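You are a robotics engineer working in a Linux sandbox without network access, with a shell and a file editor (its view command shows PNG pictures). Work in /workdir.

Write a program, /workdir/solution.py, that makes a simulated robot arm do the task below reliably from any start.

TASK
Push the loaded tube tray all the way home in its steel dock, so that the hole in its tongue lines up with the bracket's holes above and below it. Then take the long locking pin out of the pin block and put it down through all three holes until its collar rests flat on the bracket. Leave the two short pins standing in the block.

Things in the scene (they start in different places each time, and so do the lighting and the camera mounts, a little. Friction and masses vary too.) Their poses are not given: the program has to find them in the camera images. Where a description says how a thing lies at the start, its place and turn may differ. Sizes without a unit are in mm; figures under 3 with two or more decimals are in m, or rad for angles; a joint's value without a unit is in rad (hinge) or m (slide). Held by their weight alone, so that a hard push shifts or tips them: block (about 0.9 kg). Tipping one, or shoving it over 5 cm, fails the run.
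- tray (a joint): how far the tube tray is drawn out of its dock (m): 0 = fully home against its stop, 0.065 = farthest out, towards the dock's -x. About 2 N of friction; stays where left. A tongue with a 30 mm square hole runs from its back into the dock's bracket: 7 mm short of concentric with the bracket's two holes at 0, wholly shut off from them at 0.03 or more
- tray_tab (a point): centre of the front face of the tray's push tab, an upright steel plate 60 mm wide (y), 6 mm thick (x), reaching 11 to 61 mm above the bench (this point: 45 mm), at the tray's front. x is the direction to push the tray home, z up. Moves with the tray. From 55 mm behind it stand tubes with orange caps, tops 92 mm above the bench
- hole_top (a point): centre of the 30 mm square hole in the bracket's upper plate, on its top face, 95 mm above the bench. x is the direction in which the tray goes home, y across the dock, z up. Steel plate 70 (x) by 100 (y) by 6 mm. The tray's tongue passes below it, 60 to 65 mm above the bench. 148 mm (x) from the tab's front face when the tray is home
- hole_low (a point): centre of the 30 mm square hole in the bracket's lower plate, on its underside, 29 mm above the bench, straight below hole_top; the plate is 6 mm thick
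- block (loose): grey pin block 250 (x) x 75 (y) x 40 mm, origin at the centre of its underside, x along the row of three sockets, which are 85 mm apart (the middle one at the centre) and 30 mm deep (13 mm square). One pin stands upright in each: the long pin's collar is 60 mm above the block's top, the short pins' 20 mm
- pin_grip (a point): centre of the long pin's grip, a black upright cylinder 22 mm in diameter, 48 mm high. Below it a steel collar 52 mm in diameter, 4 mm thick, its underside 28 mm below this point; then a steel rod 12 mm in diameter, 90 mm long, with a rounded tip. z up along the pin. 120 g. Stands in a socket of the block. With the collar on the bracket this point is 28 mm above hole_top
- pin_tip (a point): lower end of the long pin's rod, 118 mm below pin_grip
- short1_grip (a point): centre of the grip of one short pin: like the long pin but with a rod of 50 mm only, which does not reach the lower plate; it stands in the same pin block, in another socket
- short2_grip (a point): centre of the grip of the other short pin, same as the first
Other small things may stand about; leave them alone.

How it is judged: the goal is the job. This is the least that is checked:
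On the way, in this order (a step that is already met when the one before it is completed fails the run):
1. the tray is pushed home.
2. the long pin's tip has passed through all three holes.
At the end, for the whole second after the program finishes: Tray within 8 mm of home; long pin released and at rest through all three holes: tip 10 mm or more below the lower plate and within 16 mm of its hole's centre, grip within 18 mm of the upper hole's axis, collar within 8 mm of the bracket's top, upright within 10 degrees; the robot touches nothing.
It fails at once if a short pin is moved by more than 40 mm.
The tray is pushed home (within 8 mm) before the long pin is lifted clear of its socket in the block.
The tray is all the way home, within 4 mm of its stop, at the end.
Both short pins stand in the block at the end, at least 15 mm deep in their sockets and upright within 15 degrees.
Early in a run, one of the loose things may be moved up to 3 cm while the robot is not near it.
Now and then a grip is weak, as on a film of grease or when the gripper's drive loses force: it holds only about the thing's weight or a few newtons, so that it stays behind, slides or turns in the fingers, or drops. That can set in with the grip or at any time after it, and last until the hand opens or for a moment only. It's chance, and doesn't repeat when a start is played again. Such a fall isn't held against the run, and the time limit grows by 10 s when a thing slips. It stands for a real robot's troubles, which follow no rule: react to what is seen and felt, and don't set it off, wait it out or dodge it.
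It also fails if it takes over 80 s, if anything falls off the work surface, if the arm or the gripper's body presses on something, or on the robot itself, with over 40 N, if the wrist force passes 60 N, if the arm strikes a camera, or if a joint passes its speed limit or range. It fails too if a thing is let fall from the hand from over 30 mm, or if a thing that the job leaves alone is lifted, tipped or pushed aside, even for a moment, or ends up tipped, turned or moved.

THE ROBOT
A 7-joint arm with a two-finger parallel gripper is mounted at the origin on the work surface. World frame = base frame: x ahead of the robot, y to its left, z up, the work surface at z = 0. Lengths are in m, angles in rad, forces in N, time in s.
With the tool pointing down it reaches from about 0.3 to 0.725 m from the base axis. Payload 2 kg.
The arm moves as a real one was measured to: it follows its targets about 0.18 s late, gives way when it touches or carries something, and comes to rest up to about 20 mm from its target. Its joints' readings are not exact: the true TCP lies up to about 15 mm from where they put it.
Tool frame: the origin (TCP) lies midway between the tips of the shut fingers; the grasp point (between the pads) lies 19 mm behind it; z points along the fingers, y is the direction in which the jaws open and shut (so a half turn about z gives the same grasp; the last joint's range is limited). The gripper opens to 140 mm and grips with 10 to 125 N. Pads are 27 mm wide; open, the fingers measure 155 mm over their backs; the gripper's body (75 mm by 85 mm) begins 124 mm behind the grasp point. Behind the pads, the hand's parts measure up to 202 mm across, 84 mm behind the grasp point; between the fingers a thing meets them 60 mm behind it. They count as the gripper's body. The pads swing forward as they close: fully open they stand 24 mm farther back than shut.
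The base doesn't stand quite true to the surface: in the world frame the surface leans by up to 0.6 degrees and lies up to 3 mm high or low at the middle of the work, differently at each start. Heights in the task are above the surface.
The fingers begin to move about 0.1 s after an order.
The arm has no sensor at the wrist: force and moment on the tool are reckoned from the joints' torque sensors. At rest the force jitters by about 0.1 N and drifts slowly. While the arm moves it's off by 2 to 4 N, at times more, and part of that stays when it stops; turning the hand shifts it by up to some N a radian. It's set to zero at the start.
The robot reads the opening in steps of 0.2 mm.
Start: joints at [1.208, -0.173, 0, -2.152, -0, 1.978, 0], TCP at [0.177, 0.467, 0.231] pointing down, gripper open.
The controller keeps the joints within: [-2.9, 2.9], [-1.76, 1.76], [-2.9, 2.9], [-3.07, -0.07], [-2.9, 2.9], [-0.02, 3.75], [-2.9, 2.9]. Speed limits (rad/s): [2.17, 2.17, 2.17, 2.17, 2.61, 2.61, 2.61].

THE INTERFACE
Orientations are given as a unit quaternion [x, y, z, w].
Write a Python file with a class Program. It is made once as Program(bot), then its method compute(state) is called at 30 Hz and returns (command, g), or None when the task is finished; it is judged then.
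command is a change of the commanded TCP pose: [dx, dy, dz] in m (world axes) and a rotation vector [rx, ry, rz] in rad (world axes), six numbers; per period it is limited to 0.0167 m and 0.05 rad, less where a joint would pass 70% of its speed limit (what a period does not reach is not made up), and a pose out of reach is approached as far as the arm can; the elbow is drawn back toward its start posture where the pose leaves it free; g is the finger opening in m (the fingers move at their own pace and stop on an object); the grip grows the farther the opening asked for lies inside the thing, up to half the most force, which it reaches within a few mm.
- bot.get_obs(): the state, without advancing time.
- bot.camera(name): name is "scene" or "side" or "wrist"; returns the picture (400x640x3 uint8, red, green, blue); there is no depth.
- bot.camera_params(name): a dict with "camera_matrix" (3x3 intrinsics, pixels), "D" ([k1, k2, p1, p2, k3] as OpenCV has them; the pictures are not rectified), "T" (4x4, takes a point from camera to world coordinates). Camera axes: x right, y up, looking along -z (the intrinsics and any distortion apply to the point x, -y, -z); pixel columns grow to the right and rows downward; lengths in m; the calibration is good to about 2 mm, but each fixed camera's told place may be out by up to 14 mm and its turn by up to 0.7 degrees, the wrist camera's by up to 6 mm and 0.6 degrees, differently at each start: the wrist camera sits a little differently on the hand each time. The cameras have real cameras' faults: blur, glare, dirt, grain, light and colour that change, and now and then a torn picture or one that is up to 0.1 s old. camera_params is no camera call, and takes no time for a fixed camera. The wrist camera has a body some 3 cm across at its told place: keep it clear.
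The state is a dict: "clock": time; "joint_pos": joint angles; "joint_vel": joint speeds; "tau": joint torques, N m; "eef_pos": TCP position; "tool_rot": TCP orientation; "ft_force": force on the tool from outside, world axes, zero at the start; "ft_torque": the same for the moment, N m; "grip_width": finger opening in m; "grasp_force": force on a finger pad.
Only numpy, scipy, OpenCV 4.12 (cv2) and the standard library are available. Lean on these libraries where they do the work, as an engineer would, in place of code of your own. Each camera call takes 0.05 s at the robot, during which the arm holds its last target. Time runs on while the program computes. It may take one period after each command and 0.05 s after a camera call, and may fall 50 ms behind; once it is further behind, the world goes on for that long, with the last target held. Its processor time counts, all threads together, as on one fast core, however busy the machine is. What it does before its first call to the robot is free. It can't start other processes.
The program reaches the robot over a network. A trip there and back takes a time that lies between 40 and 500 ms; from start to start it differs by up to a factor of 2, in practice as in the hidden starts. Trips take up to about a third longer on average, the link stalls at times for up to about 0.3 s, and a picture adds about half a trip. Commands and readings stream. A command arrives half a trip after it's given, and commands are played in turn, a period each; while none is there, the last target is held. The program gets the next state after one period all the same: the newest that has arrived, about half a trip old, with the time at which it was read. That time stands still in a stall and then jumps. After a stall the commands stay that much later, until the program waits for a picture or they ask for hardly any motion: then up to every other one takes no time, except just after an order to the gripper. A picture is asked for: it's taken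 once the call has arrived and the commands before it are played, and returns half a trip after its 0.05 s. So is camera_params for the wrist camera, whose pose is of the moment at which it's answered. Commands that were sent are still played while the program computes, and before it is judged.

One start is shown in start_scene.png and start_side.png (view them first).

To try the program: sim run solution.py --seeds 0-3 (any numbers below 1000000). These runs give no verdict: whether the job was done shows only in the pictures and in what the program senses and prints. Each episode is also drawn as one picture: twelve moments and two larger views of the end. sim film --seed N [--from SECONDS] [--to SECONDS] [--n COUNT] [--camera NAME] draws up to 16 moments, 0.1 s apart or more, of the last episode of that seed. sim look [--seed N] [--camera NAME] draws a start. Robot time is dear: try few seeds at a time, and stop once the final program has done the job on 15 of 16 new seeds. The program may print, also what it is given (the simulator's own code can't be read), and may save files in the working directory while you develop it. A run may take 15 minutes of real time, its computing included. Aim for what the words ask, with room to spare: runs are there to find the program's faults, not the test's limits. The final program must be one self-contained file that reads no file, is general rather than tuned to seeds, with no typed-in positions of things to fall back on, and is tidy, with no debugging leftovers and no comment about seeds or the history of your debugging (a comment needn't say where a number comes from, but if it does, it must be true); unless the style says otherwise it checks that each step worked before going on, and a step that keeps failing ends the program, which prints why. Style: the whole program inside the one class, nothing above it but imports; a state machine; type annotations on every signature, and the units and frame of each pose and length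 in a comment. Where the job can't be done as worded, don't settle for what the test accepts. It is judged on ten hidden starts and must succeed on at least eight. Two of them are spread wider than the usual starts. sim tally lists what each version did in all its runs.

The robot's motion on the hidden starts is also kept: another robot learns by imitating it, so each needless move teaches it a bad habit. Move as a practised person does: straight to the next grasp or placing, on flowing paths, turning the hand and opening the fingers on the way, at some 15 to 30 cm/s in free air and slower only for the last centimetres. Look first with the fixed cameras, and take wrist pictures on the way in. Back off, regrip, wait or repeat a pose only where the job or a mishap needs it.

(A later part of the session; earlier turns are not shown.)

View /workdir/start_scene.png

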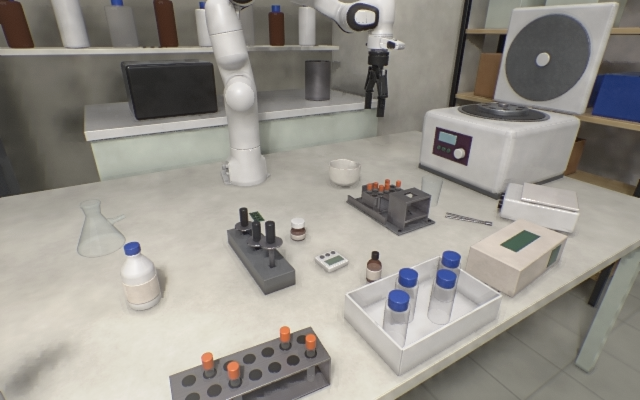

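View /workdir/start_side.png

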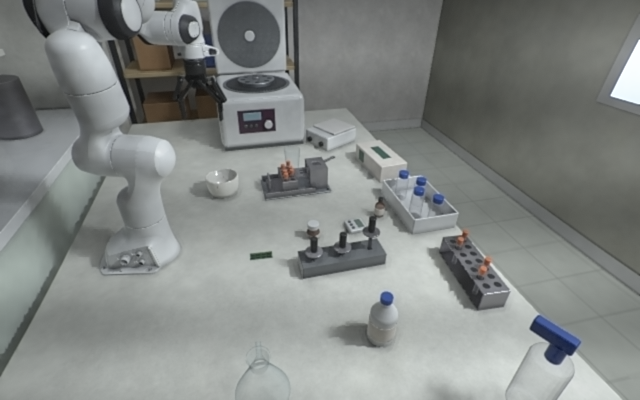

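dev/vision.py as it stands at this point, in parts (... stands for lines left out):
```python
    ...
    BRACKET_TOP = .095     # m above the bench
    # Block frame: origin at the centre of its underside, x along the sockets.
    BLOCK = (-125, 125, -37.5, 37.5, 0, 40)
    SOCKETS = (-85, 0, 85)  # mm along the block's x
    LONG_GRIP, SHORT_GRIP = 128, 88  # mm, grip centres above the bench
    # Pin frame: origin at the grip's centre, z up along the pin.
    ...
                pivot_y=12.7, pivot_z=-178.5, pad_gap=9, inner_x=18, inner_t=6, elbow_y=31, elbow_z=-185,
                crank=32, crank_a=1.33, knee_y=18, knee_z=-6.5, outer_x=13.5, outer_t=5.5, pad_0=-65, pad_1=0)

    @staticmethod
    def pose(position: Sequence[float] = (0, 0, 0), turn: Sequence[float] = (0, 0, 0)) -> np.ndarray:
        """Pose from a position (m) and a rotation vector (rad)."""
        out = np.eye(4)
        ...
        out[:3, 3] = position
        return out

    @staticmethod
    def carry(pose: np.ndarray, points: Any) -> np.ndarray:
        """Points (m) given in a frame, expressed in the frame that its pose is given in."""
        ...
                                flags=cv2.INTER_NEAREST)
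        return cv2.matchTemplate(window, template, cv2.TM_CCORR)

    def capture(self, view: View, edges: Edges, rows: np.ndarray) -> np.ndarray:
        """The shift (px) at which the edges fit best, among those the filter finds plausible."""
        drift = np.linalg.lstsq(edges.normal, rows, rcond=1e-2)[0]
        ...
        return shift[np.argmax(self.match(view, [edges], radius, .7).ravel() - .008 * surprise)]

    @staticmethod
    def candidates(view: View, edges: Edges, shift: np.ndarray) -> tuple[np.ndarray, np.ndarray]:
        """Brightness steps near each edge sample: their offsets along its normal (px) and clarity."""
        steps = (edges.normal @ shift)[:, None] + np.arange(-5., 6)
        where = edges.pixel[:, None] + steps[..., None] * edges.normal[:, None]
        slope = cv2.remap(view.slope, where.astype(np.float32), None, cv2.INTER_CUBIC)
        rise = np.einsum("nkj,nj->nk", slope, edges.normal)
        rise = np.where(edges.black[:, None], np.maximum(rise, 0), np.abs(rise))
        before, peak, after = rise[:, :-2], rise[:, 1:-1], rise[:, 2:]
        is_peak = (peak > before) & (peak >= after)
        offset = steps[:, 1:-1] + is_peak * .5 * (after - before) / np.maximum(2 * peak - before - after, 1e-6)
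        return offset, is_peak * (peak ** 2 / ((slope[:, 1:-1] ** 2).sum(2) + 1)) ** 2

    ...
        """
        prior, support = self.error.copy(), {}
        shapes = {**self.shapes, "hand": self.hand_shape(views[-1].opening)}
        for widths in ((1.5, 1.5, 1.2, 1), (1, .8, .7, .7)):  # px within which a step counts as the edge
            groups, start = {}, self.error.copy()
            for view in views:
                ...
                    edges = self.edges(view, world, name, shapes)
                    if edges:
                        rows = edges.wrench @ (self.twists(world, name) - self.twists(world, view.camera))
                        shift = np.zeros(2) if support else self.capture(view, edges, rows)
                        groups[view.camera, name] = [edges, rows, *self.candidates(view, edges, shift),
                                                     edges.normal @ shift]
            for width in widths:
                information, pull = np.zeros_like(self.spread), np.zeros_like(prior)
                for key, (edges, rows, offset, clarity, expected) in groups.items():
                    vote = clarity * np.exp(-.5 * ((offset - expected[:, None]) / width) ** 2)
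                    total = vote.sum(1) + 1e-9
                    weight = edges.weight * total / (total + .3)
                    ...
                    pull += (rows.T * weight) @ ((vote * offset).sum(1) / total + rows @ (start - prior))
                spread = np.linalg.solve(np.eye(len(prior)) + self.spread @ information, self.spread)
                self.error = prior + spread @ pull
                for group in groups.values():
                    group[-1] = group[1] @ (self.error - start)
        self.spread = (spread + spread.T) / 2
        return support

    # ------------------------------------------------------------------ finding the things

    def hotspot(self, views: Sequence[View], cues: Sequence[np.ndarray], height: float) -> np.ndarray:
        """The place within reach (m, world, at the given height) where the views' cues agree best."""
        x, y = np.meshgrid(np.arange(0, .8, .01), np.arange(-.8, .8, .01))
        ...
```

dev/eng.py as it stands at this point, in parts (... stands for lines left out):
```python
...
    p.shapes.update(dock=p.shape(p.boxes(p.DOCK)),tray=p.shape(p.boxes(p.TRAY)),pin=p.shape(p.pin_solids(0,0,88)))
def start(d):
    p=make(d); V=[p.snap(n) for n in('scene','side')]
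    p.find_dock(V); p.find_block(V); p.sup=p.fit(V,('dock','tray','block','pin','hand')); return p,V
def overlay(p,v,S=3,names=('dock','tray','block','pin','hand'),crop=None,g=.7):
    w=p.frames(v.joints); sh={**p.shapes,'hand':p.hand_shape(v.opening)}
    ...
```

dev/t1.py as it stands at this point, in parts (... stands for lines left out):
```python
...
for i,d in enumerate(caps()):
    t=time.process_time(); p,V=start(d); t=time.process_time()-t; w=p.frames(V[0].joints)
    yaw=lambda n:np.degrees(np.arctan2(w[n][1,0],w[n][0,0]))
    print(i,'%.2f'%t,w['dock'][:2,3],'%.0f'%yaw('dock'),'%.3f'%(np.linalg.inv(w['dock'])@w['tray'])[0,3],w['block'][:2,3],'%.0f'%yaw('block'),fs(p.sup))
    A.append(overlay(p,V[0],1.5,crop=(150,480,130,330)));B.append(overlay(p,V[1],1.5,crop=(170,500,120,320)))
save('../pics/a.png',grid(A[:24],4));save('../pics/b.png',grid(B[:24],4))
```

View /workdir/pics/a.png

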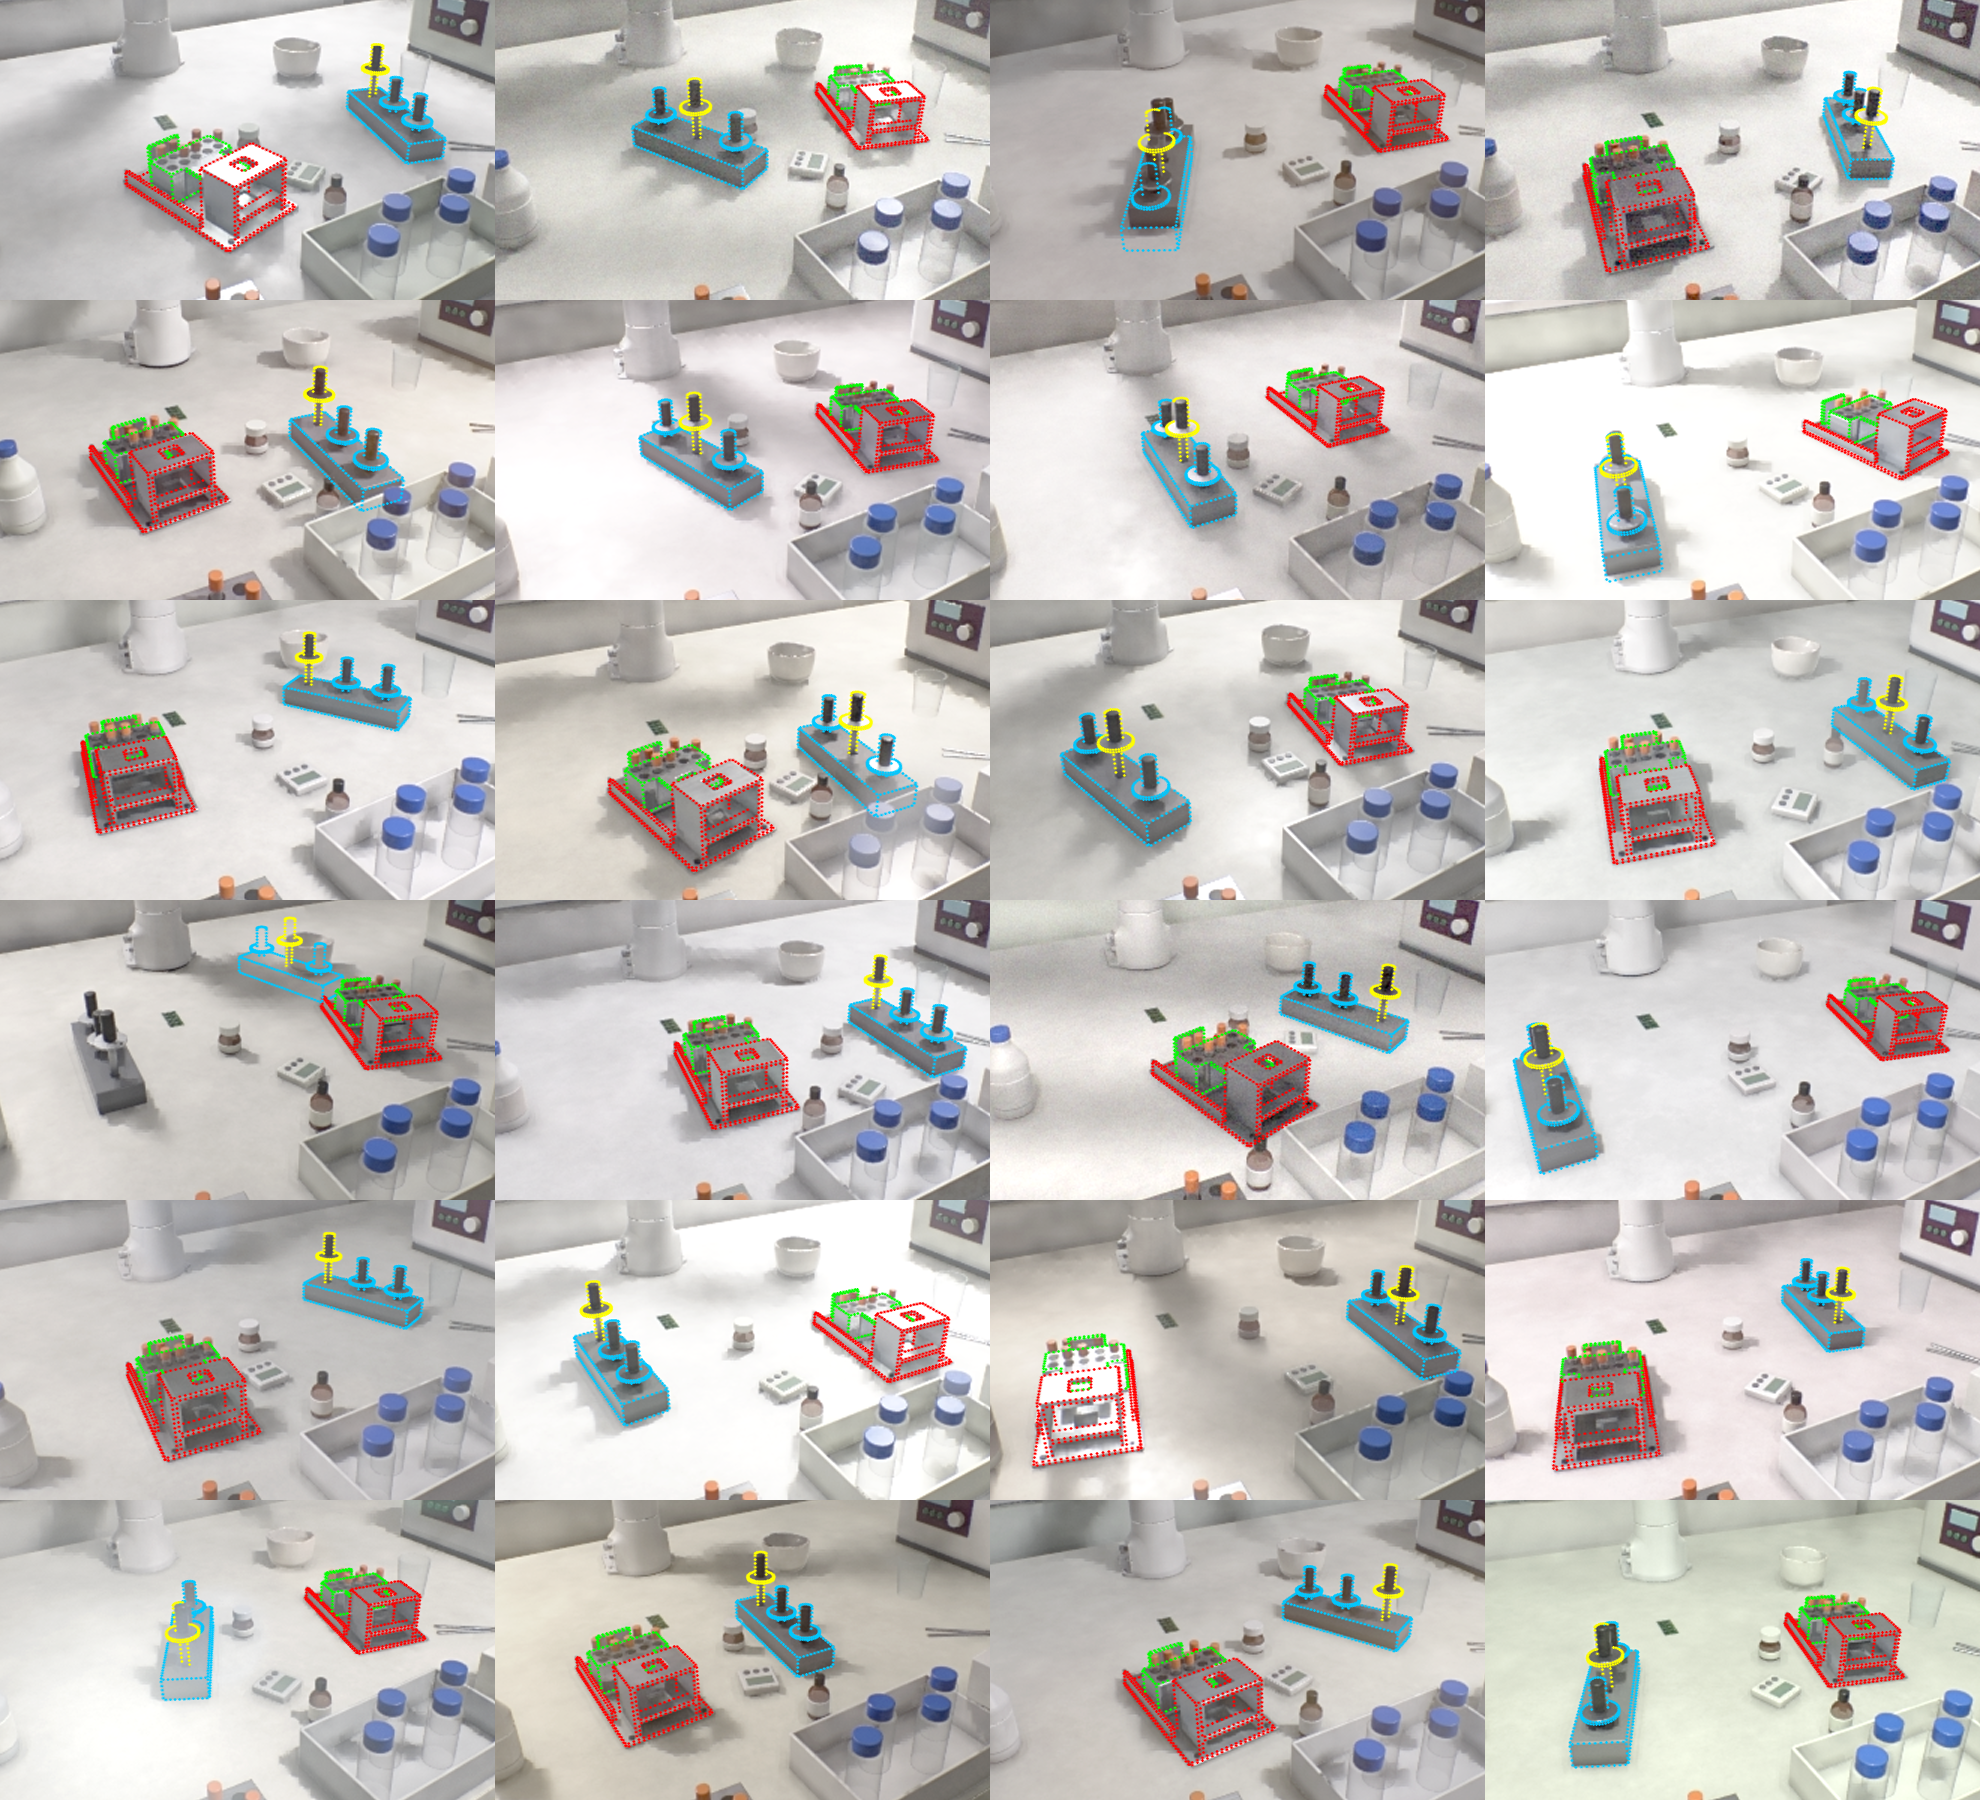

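```bash
cd /workdir/dev; python3 - <<'E'
s=open('vision.py').read()
i=s.index("    def capture("); j=s.index("    @staticmethod\n    def candidates")
s=s[:i]+'''    def capture(self, views: Sequence[View], names: Sequence[str], shapes: dict[str, Shape]) -> np.ndarray:
        """A rough state of the filter, from sliding each body in turn to its best plausible fit."""
        change, spread = np.zeros_like(self.error), self.spread
        worlds = [self.frames(view.joints) for view in views]
        for name, (view, world) in itertools.product(names, zip(views, worlds)):
            edges = self.edges(view, world, name, shapes)
            if not edges:
                continue
            rows = edges.wrench @ (self.twists(world, name) - self.twists(world, view.camera))
            drift = np.linalg.lstsq(edges.normal, rows, rcond=.05)[0]  # px per unit of state
            doubt = drift @ spread @ drift.T + np.eye(2)
            radius = int(min(np.abs(drift @ change).max() + 3 * np.sqrt(doubt.max()), 45))
            miss = np.dstack(np.meshgrid(*[np.arange(-radius, radius + 1)] * 2)).reshape(-1, 2) - drift @ change
            score = self.match(view, [edges], radius, .7).ravel() - .008 * (miss @ np.linalg.inv(doubt) * miss).sum(1)
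            if score.max() > .12:
                gain = spread @ drift.T @ np.linalg.inv(doubt + np.eye(2) * (.3 / score.max()) ** 4)
                change, spread = change + gain @ miss[np.argmax(score)], spread - gain @ drift @ spread
        return self.error + change

'''+s[j:]
s=s.replace("def candidates(view: View, edges: Edges, shift: np.ndarray)","def candidates(view: View, edges: Edges)")
s=s.replace("""        steps = (edges.normal @ shift)[:, None] + np.arange(-5., 6)
        where = edges.pixel[:, None] + steps[..., None] * edges.normal[:, None]""","""        steps = np.arange(-5., 6)
        where = edges.pixel[:, None] + steps[:, None] * edges.normal[:, None]""").replace("steps[:, 1:-1] + is_peak","steps[1:-1] + is_peak")
s=s.replace("""        for widths in ((1.5, 1.5, 1.2, 1), (1, .8, .7, .7)):""","""        self.error = self.capture(views, names, shapes)
        for widths in ((2, 2, 1.5, 1.2), (1.2, 1, .8, .7, .7)):""")
s=s.replace("""                        shift = np.zeros(2) if support else self.capture(view, edges, rows)
                        groups[view.camera, name] = [edges, rows, *self.candidates(view, edges, shift),
                                                     edges.normal @ shift]
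""","""                        groups[view.camera, name] = (edges, rows, *self.candidates(view, edges))
""").replace("""                for key, (edges, rows, offset, clarity, expected) in groups.items():
""","""                for key, (edges, rows, offset, clarity) in groups.items():
                    expected = rows @ (self.error - start)
""").replace("""                for group in groups.values():
                    group[-1] = group[1] @ (self.error - start)
""","")
i=s.index("    def hotspot(")
s=s[:i]+'''    def hotspots(self, views: Sequence[View], cues: Sequence[np.ndarray], height: float) -> Iterable[np.ndarray]:
        """Up to four places within reach (m, bench frame) where the views' cues agree, best first."""
        x, y = np.meshgrid(np.arange(0, .8, .0125), np.arange(-.8, .8, .0125))
        grid = np.dstack([x, y, np.full_like(x, height)]).reshape(-1, 3)
        score = (np.abs(np.hypot(x, y) - .52) < .25).astype(np.float32)
        for view, cue in zip(views, cues):
            pixel = self.project(view.camera, self.frames(view.joints), grid)[0].astype(np.float32)
            seen = cv2.remap(cv2.blur(cue, (3, 3)), pixel.reshape(*x.shape, 2), None, cv2.INTER_LINEAR)
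            score *= cv2.GaussianBlur(seen, (0, 0), 2.4)
        for _ in range(4):
            spot = grid[np.argmax(score)]
            score[np.hypot(x - spot[0], y - spot[1]) < .12] = 0
            yield spot * (1, 1, 0) - self.anchor["bench"][:3, 3]

    def slide(self, views: Sequence[View], names: Sequence[str], span: float, slack: int) -> tuple[float, np.ndarray]:
        """The best fit of the named bodies when slid over the bench by up to span, and that slide (m).

        Each view may disagree by slack px.
        """
        world = self.frames(views[0].joints)
        shapes = {name: self.shapes[name] for name in names}
        steps = np.linspace(-span, span, 41)
        slides = np.dstack(np.meshgrid(steps, steps, 0)).reshape(-1, 3)
        total = np.zeros(len(slides))
        for view in views:
            rate = self.project(view.camera, world, world[names[0]][:3, 3])[1][0]
            shift = np.rint(slides @ rate.T).astype(int)
            radius = int(np.abs(shift).max()) + slack
            score = self.match(view, [self.edges(view, world, name, shapes) for name in names], radius, 1)
            score = cv2.dilate(score, np.ones((2 * slack + 1,) * 2)) + .1 * score
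            total += score[shift[:, 1] + radius, shift[:, 0] + radius] / len(views)
        return float(total.max()), slides[np.argmax(total)]

    def search(self, views: Sequence[View], names: Sequence[str], spots: Iterable[np.ndarray],
               put: Callable[[np.ndarray, float, float], None], yaws: np.ndarray, options: Sequence[float]) -> float:
        """Places bodies where they fit best, and returns how well they fit.

        put(spot, yaw, option) places them at a spot (m, bench frame); each spot is tried at every
        yaw, then the best of those at neighbouring yaws with every option.
        """
        def attempt(spot: np.ndarray, yaw: float, option: float, span: float) -> tuple:
            put(spot, yaw, option)
            score, slide = self.slide(views, names, span, 4)
            return score, spot + slide, yaw, option

        found, near = [], (yaws[1] - yaws[0]) * np.array([-.5, 0, .5])
        for spot in spots:
            _, spot, yaw, _ = max((attempt(spot, yaw, options[0], .08) for yaw in yaws), key=lambda fit: fit[0])
            found += [attempt(spot, yaw + turn, option, .04) for turn in near for option in options]
            best = max(found, key=lambda fit: fit[0])
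            if best[0] > self.SURE:
                break
        put(*best[1:])
        return best[0]

    SURE = .27

    def find_dock(self, views: Sequence[View]) -> float:
        """Places dock and tray, looking near the orange caps; returns how well they fit."""
        def put(caps: np.ndarray, yaw: float, drawn: float) -> None:
            self.place("dock", "bench", self.pose(caps, (0, 0, yaw)) @ self.pose((drawn - self.CAPS[0], 0, 0)),
                       (.02, .02, 0, 0, 0, .05))
            self.place("tray", "dock", self.pose((-drawn, 0, 0)), (.005, 0, 0, 0, 0, 0))

        cues = []
        for view in views:
            red, green, blue = cv2.split(view.image / view.image[::4, ::4].mean((0, 1)).astype(np.float32))
            cues.append(np.clip(np.minimum(red - green, red - blue) / (red + .2) - .1, .002, .2))
        return self.search(views, ("dock", "tray"), self.hotspots(views, cues, self.CAPS[2]), put,
                           np.radians(np.arange(-96, 97, 8)), (.05, .062, .038))

    def find_block(self, views: Sequence[View]) -> float:
        """Places block and long pin, looking at dark things beside the dock; returns how well they fit."""
        def put(middle: np.ndarray, yaw: float, socket: float) -> None:
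            self.shapes["block"] = variants[socket]
            self.place("block", "bench", self.pose(middle, (0, 0, yaw)), (.02, .02, 0, 0, 0, .05))
            self.place("pin", "block", self.pose((socket / 1000, 0, self.LONG_GRIP / 1000)), (.001, .001, 0, .01, .01, 0))

        variants = {socket: self.block_shape(socket) for socket in self.SOCKETS}
        cues = []
        for view in views:
            world, grey = self.frames(view.joints), cv2.blur(view.image.astype(np.float32).mean(2), (3, 3))
            cue = np.clip(.85 - grey / (cv2.morphologyEx(grey, cv2.MORPH_CLOSE, np.ones((45, 45))) + 1), 0, .3)
            dock = np.vstack([self.carry(world[name], self.shapes[name].point) for name in ("dock", "tray")])
            outline = cv2.convexHull(self.project(view.camera, world, dock)[0].astype(np.int32))
            cues.append(cv2.fillConvexPoly(cue, outline, 0))
        return self.search(views, ("block", "pin"), self.hotspots(views, cues, .03), put,
                           np.radians(np.arange(-90, 90, 7.5)), self.SOCKETS)

'''
s=s.replace("SOCKETS = (-85, 0, 85)","SOCKETS = (0, -85, 85)")
open('vision.py','w').write(s)
s=open('eng.py').read()
s=s.replace("p.find_dock(V); p.find_block(V); p.sup=p.fit(V,('dock','tray','block','pin','hand'))","p.sc=(p.find_dock(V),p.find_block(V)); p.sup=p.fit(V,('dock','block','tray','pin','hand'))")
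open('eng.py','w').write(s)
E
sed -i "s/print(i,'%.2f'%t,/print(i,'%.2f'%t,'%.2f %.2f'%p.sc,/" t1.py
export OMP_NUM_THREADS=1 OPENBLAS_NUM_THREADS=1; python3 t1.py
cat > t2.py <<'E'
from eng import *
import sys
log,sh=exs()[int(sys.argv[1])]
p,V=start(sh[0]); ims=[];im2=[]
for d in sh:
    p.bot.d=d; p.loosen('hand',[.0007]*3+[0]*3); V=[p.snap(n) for n in('scene','side','wrist')]
    t=time.process_time(); s=p.fit(V,('dock','block','hand','tray','pin')); t=time.process_time()-t
    w=p.frames(V[0].joints); print('%.2f'%t,fs(s),1e3*(w['hand'][:3,3]-d['st2']['eef_pos']))
    ims.append(overlay(p,V[2],1.5)); im2+= [around(p,v,('hand',),64,130,5) for v in V[:2]]
print(p.error.reshape(-1,6)*1e3)
save('../pics/a.png',grid(ims[1:7],2)); save('../pics/b.png',grid(im2[2:14],6))
E
python3 t2.py 2
```

View /workdir/pics/a.png

View /workdir/pics/b.png

```text
0 0.81 0.39 0.50 [ 0.6788 -0.1097] 16 -0.047 [0.5783 0.2884] -15 sc.do=0.39 sc.bl=0.56 sc.tr=0.42 sc.pi=0.57 sc.ha=0.54 si.do=0.36 si.bl=0.55 si.tr=0.32 si.pi=0.45 si.ha=0.32
1 0.74 0.35 0.46 [0.5948 0.2559] -17 -0.060 [ 0.4878 -0.0969] 26 sc.do=0.33 sc.bl=0.57 sc.tr=0.36 sc.pi=0.48 sc.ha=0.54 si.do=0.43 si.bl=0.55 si.tr=0.28 si.pi=0.44 si.ha=0.34
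2 0.79 0.41 0.55 [0.6348 0.2677] -13 -0.060 [ 0.5424 -0.1768] -29 sc.do=0.34 sc.bl=0.55 sc.tr=0.37 sc.pi=0.46 sc.ha=0.53 si.do=0.53 si.bl=0.66 si.tr=0.41 si.pi=0.59 si.ha=0.33
3 1.32 0.37 0.45 [ 0.6741 -0.2303] -8 -0.061 [0.5869 0.2207] -28 sc.do=0.28 sc.bl=0.49 sc.tr=0.42 sc.pi=0.49 sc.ha=0.51 si.do=0.41 si.bl=0.51 si.tr=0.36 si.pi=0.49 si.ha=0.35
4 0.83 0.46 0.44 [ 0.6014 -0.201 ] 4 -0.040 [0.6448 0.0916] -6 sc.do=0.37 sc.bl=0.51 sc.tr=0.40 sc.pi=0.58 sc.ha=0.51 si.do=0.42 si.bl=0.54 si.tr=0.46 si.pi=0.47 si.ha=0.27
5 0.74 0.37 0.50 [0.6394 0.2468] -14 -0.055 [ 0.5074 -0.0926] 16 sc.do=0.39 sc.bl=0.60 sc.tr=0.41 sc.pi=0.40 sc.ha=0.48 si.do=0.45 si.bl=0.55 si.tr=0.34 si.pi=0.48 si.ha=0.19
6 0.74 0.38 0.50 [0.54   0.2377] -4 -0.041 [ 0.5403 -0.1201] -4 sc.do=0.35 sc.bl=0.55 sc.tr=0.41 sc.pi=0.49 sc.ha=0.48 si.do=0.44 si.bl=0.53 si.tr=0.32 si.pi=0.44 si.ha=0.24
7 0.81 0.38 0.53 [0.6538 0.2611] 10 -0.045 [ 0.5835 -0.2635] -12 sc.do=0.45 sc.bl=0.63 sc.tr=0.36 sc.pi=0.48 sc.ha=0.52 si.do=0.44 si.bl=0.55 si.tr=0.32 si.pi=0.58 si.ha=0.34
8 0.80 0.43 0.51 [ 0.5664 -0.2477] -10 -0.052 [0.4683 0.2316] 28 sc.do=0.39 sc.bl=0.62 sc.tr=0.47 sc.pi=0.58 sc.ha=0.50 si.do=0.42 si.bl=0.51 si.tr=0.30 si.pi=0.50 si.ha=0.25
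9 0.85 0.36 0.46 [ 0.6885 -0.1315] 10 -0.062 [0.6468 0.1513] -5 sc.do=0.35 sc.bl=0.48 sc.tr=0.40 sc.pi=0.49 sc.ha=0.50 si.do=0.35 si.bl=0.51 si.tr=0.36 si.pi=0.60 si.ha=0.28
10 0.79 0.37 0.46 [0.6415 0.2043] -13 -0.047 [ 0.5611 -0.2321] 13 sc.do=0.36 sc.bl=0.56 sc.tr=0.45 sc.pi=0.50 sc.ha=0.54 si.do=0.48 si.bl=0.54 si.tr=0.27 si.pi=0.44 si.ha=0.31
11 0.83 0.41 0.45 [ 0.6538 -0.2157] -11 -0.062 [0.6139 0.2548] -3 sc.do=0.37 sc.bl=0.56 sc.tr=0.48 sc.pi=0.56 sc.ha=0.52 si.do=0.54 si.bl=0.54 si.tr=0.35 si.pi=0.52 si.ha=0.28
12 1.07 0.38 0.34 [0.6308 0.2238] -16 -0.051 [ 0.5235 -0.2604] -3 sc.do=0.35 sc.bl=0.21 sc.tr=0.38 sc.pi=0.53 sc.ha=0.48 si.do=0.45 si.bl=0.34 si.tr=0.27 si.pi=0.50 si.ha=0.29
13 0.76 0.39 0.49 [ 0.6393 -0.0799] -8 -0.063 [0.6089 0.2837] -2 sc.do=0.32 sc.bl=0.59 sc.tr=0.41 sc.pi=0.62 sc.ha=0.53 si.do=0.40 si.bl=0.49 si.tr=0.47 si.pi=0.49 si.ha=0.35
14 0.77 0.39 0.49 [ 0.7102 -0.0544] 13 -0.050 [0.5327 0.2337] 22 sc.do=0.36 sc.bl=0.52 sc.tr=0.32 sc.pi=0.57 sc.ha=0.53 si.do=0.40 si.bl=0.53 si.tr=0.32 si.pi=0.50 si.ha=0.27
15 0.79 0.40 0.56 [0.6442 0.3106] -16 -0.051 [ 0.5375 -0.3338] -4 sc.do=0.40 sc.bl=0.57 sc.tr=0.38 sc.pi=0.40 sc.ha=0.51 si.do=0.35 si.bl=0.60 si.tr=0.21 si.pi=0.55 si.ha=0.32
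16 0.79 0.43 0.47 [ 0.6759 -0.1725] -5 -0.051 [0.459  0.3054] 21 sc.do=0.32 sc.bl=0.54 sc.tr=0.46 sc.pi=0.63 sc.ha=0.53 si.do=0.44 si.bl=0.54 si.tr=0.33 si.pi=0.52 si.ha=0.29
17 0.77 0.32 0.54 [0.6808 0.2317] -4 -0.053 [ 0.4751 -0.2431] 3 sc.do=0.33 sc.bl=0.54 sc.tr=0.39 sc.pi=0.58 sc.ha=0.54 si.do=0.38 si.bl=0.58 si.tr=0.18 si.pi=0.57 si.ha=0.28
18 0.82 0.44 0.48 [ 0.6144 -0.3247] -15 -0.059 [0.616  0.2645] -8 sc.do=0.42 sc.bl=0.52 sc.tr=0.38 sc.pi=0.55 sc.ha=0.49 si.do=0.40 si.bl=0.56 si.tr=0.38 si.pi=0.48 si.ha=0.25
19 0.78 0.45 0.49 [ 0.6468 -0.2883] -16 -0.059 [0.4571 0.2315] -12 sc.do=0.34 sc.bl=0.60 sc.tr=0.51 sc.pi=0.49 sc.ha=0.52 si.do=0.50 si.bl=0.56 si.tr=0.38 si.pi=0.51 si.ha=0.34
20 0.74 0.42 0.46 [0.6225 0.2351] -14 -0.048 [ 0.4809 -0.1044] -30 sc.do=0.37 sc.bl=0.48 sc.tr=0.37 sc.pi=0.25 sc.ha=0.57 si.do=0.46 si.bl=0.54 si.tr=0.26 si.pi=0.48 si.ha=0.29
21 0.84 0.41 0.48 [ 0.6104 -0.2082] 1 -0.049 [0.5175 0.0875] -5 sc.do=0.36 sc.bl=0.53 sc.tr=0.40 sc.pi=0.43 sc.ha=0.52 si.do=0.37 si.bl=0.52 si.tr=0.32 si.pi=0.53 si.ha=0.33
22 0.83 0.38 0.57 [ 0.6755 -0.1398] 5 -0.036 [0.4977 0.229 ] 27 sc.do=0.38 sc.bl=0.64 sc.tr=0.39 sc.pi=0.52 sc.ha=0.49 si.do=0.37 si.bl=0.59 si.tr=0.34 si.pi=0.48 si.ha=0.30
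23 0.81 0.39 0.58 [0.6171 0.1677] -13 -0.050 [ 0.5497 -0.2706] -21 sc.do=0.36 sc.bl=0.59 sc.tr=0.42 sc.pi=0.52 sc.ha=0.53 si.do=0.40 si.bl=0.70 si.tr=0.31 si.pi=0.54 si.ha=0.26
0.08 sc.do=0.33 sc.bl=0.58 sc.ha=0.54 sc.tr=0.37 sc.pi=0.48 si.do=0.45 si.bl=0.57 si.ha=0.35 si.tr=0.27 si.pi=0.44 wr.do=0.31 wr.ha=0.54 wr.tr=0.18 [-3.553  -1.6257 -3.6258]
0.09 sc.do=0.34 sc.bl=0.53 sc.ha=0.38 sc.tr=0.35 sc.pi=0.61 si.do=0.44 si.bl=0.58 si.ha=0.18 si.tr=0.30 si.pi=0.43 wr.do=0.23 wr.ha=0.57 wr.tr=0.43 [-10.0351  -0.1231  -7.1043]
0.10 sc.do=0.35 sc.bl=0.58 sc.ha=0.27 sc.tr=0.38 sc.pi=0.63 si.do=0.45 si.bl=0.56 si.ha=0.43 si.tr=0.29 si.pi=0.45 wr.do=0.27 wr.bl=0.37 wr.ha=0.51 wr.tr=0.49 [ -7.5774   1.9278 -10.7259]
0.09 sc.do=0.32 sc.bl=0.56 sc.ha=0.42 sc.tr=0.34 sc.pi=0.60 si.do=0.44 si.bl=0.58 si.ha=0.35 si.tr=0.30 si.pi=0.42 wr.do=0.30 wr.ha=0.46 wr.tr=0.40 [-9.1485  1.5257 -8.8244]
0.09 sc.do=0.33 sc.bl=0.58 sc.ha=0.28 sc.tr=0.36 sc.pi=0.62 si.do=0.46 si.bl=0.58 si.ha=0.37 si.tr=0.30 si.pi=0.47 wr.do=0.37 wr.bl=0.43 wr.ha=0.62 wr.tr=0.18 wr.pi=0.40 [-8.6094  0.7195 -8.5741]
0.10 sc.do=0.32 sc.bl=0.59 sc.ha=0.34 sc.tr=0.36 sc.pi=0.59 si.do=0.38 si.bl=0.58 si.ha=0.34 si.tr=0.28 si.pi=0.45 wr.do=0.33 wr.bl=0.53 wr.ha=0.31 wr.tr=0.18 wr.pi=0.39 [-6.6997  0.9485 -8.0889]
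0.08 sc.do=0.33 sc.bl=0.58 sc.ha=0.29 sc.tr=0.36 sc.pi=0.59 si.do=0.39 si.bl=0.59 si.ha=0.26 si.tr=0.34 si.pi=0.39 wr.bl=0.58 wr.ha=0.44 wr.pi=0.45 [-3.9296  1.8524 -6.2935]
[[  6.0118   9.8383  -1.9516  -9.1432  -7.8874   8.7786]
 [ -0.4758 -14.2444 -12.4352 -12.1917   5.4725  -4.2283]
 [ -0.      -0.      -0.1826   0.6794   7.9154  -0.    ]
 [ 15.5197  -9.157   -0.       0.       0.     -13.9652]
 [  4.7756  -0.       0.       0.       0.       0.    ]
 [  5.0769  -9.2655  -0.       0.       0.       2.3675]
 [  0.       0.       0.       0.       0.      -4.0145]
 [ -0.      -0.       0.       0.       0.       7.9609]
 [  0.       0.       0.       0.       0.       7.9362]
 [  0.      -0.       0.       0.       0.      -4.5204]
 [  0.       0.       0.       0.       0.       1.165 ]
 [  0.      -0.       0.       0.       0.      -9.9459]
 [ -0.       0.      -0.       0.       0.       2.7827]
 [  2.9377  -0.4804  -0.5326   0.       0.       0.    ]
 [ -1.891   -3.3488   1.6159   6.3913   3.6776  -2.7386]
 [  0.0837   0.1012   0.       3.9184  -6.4319   0.    ]]
```

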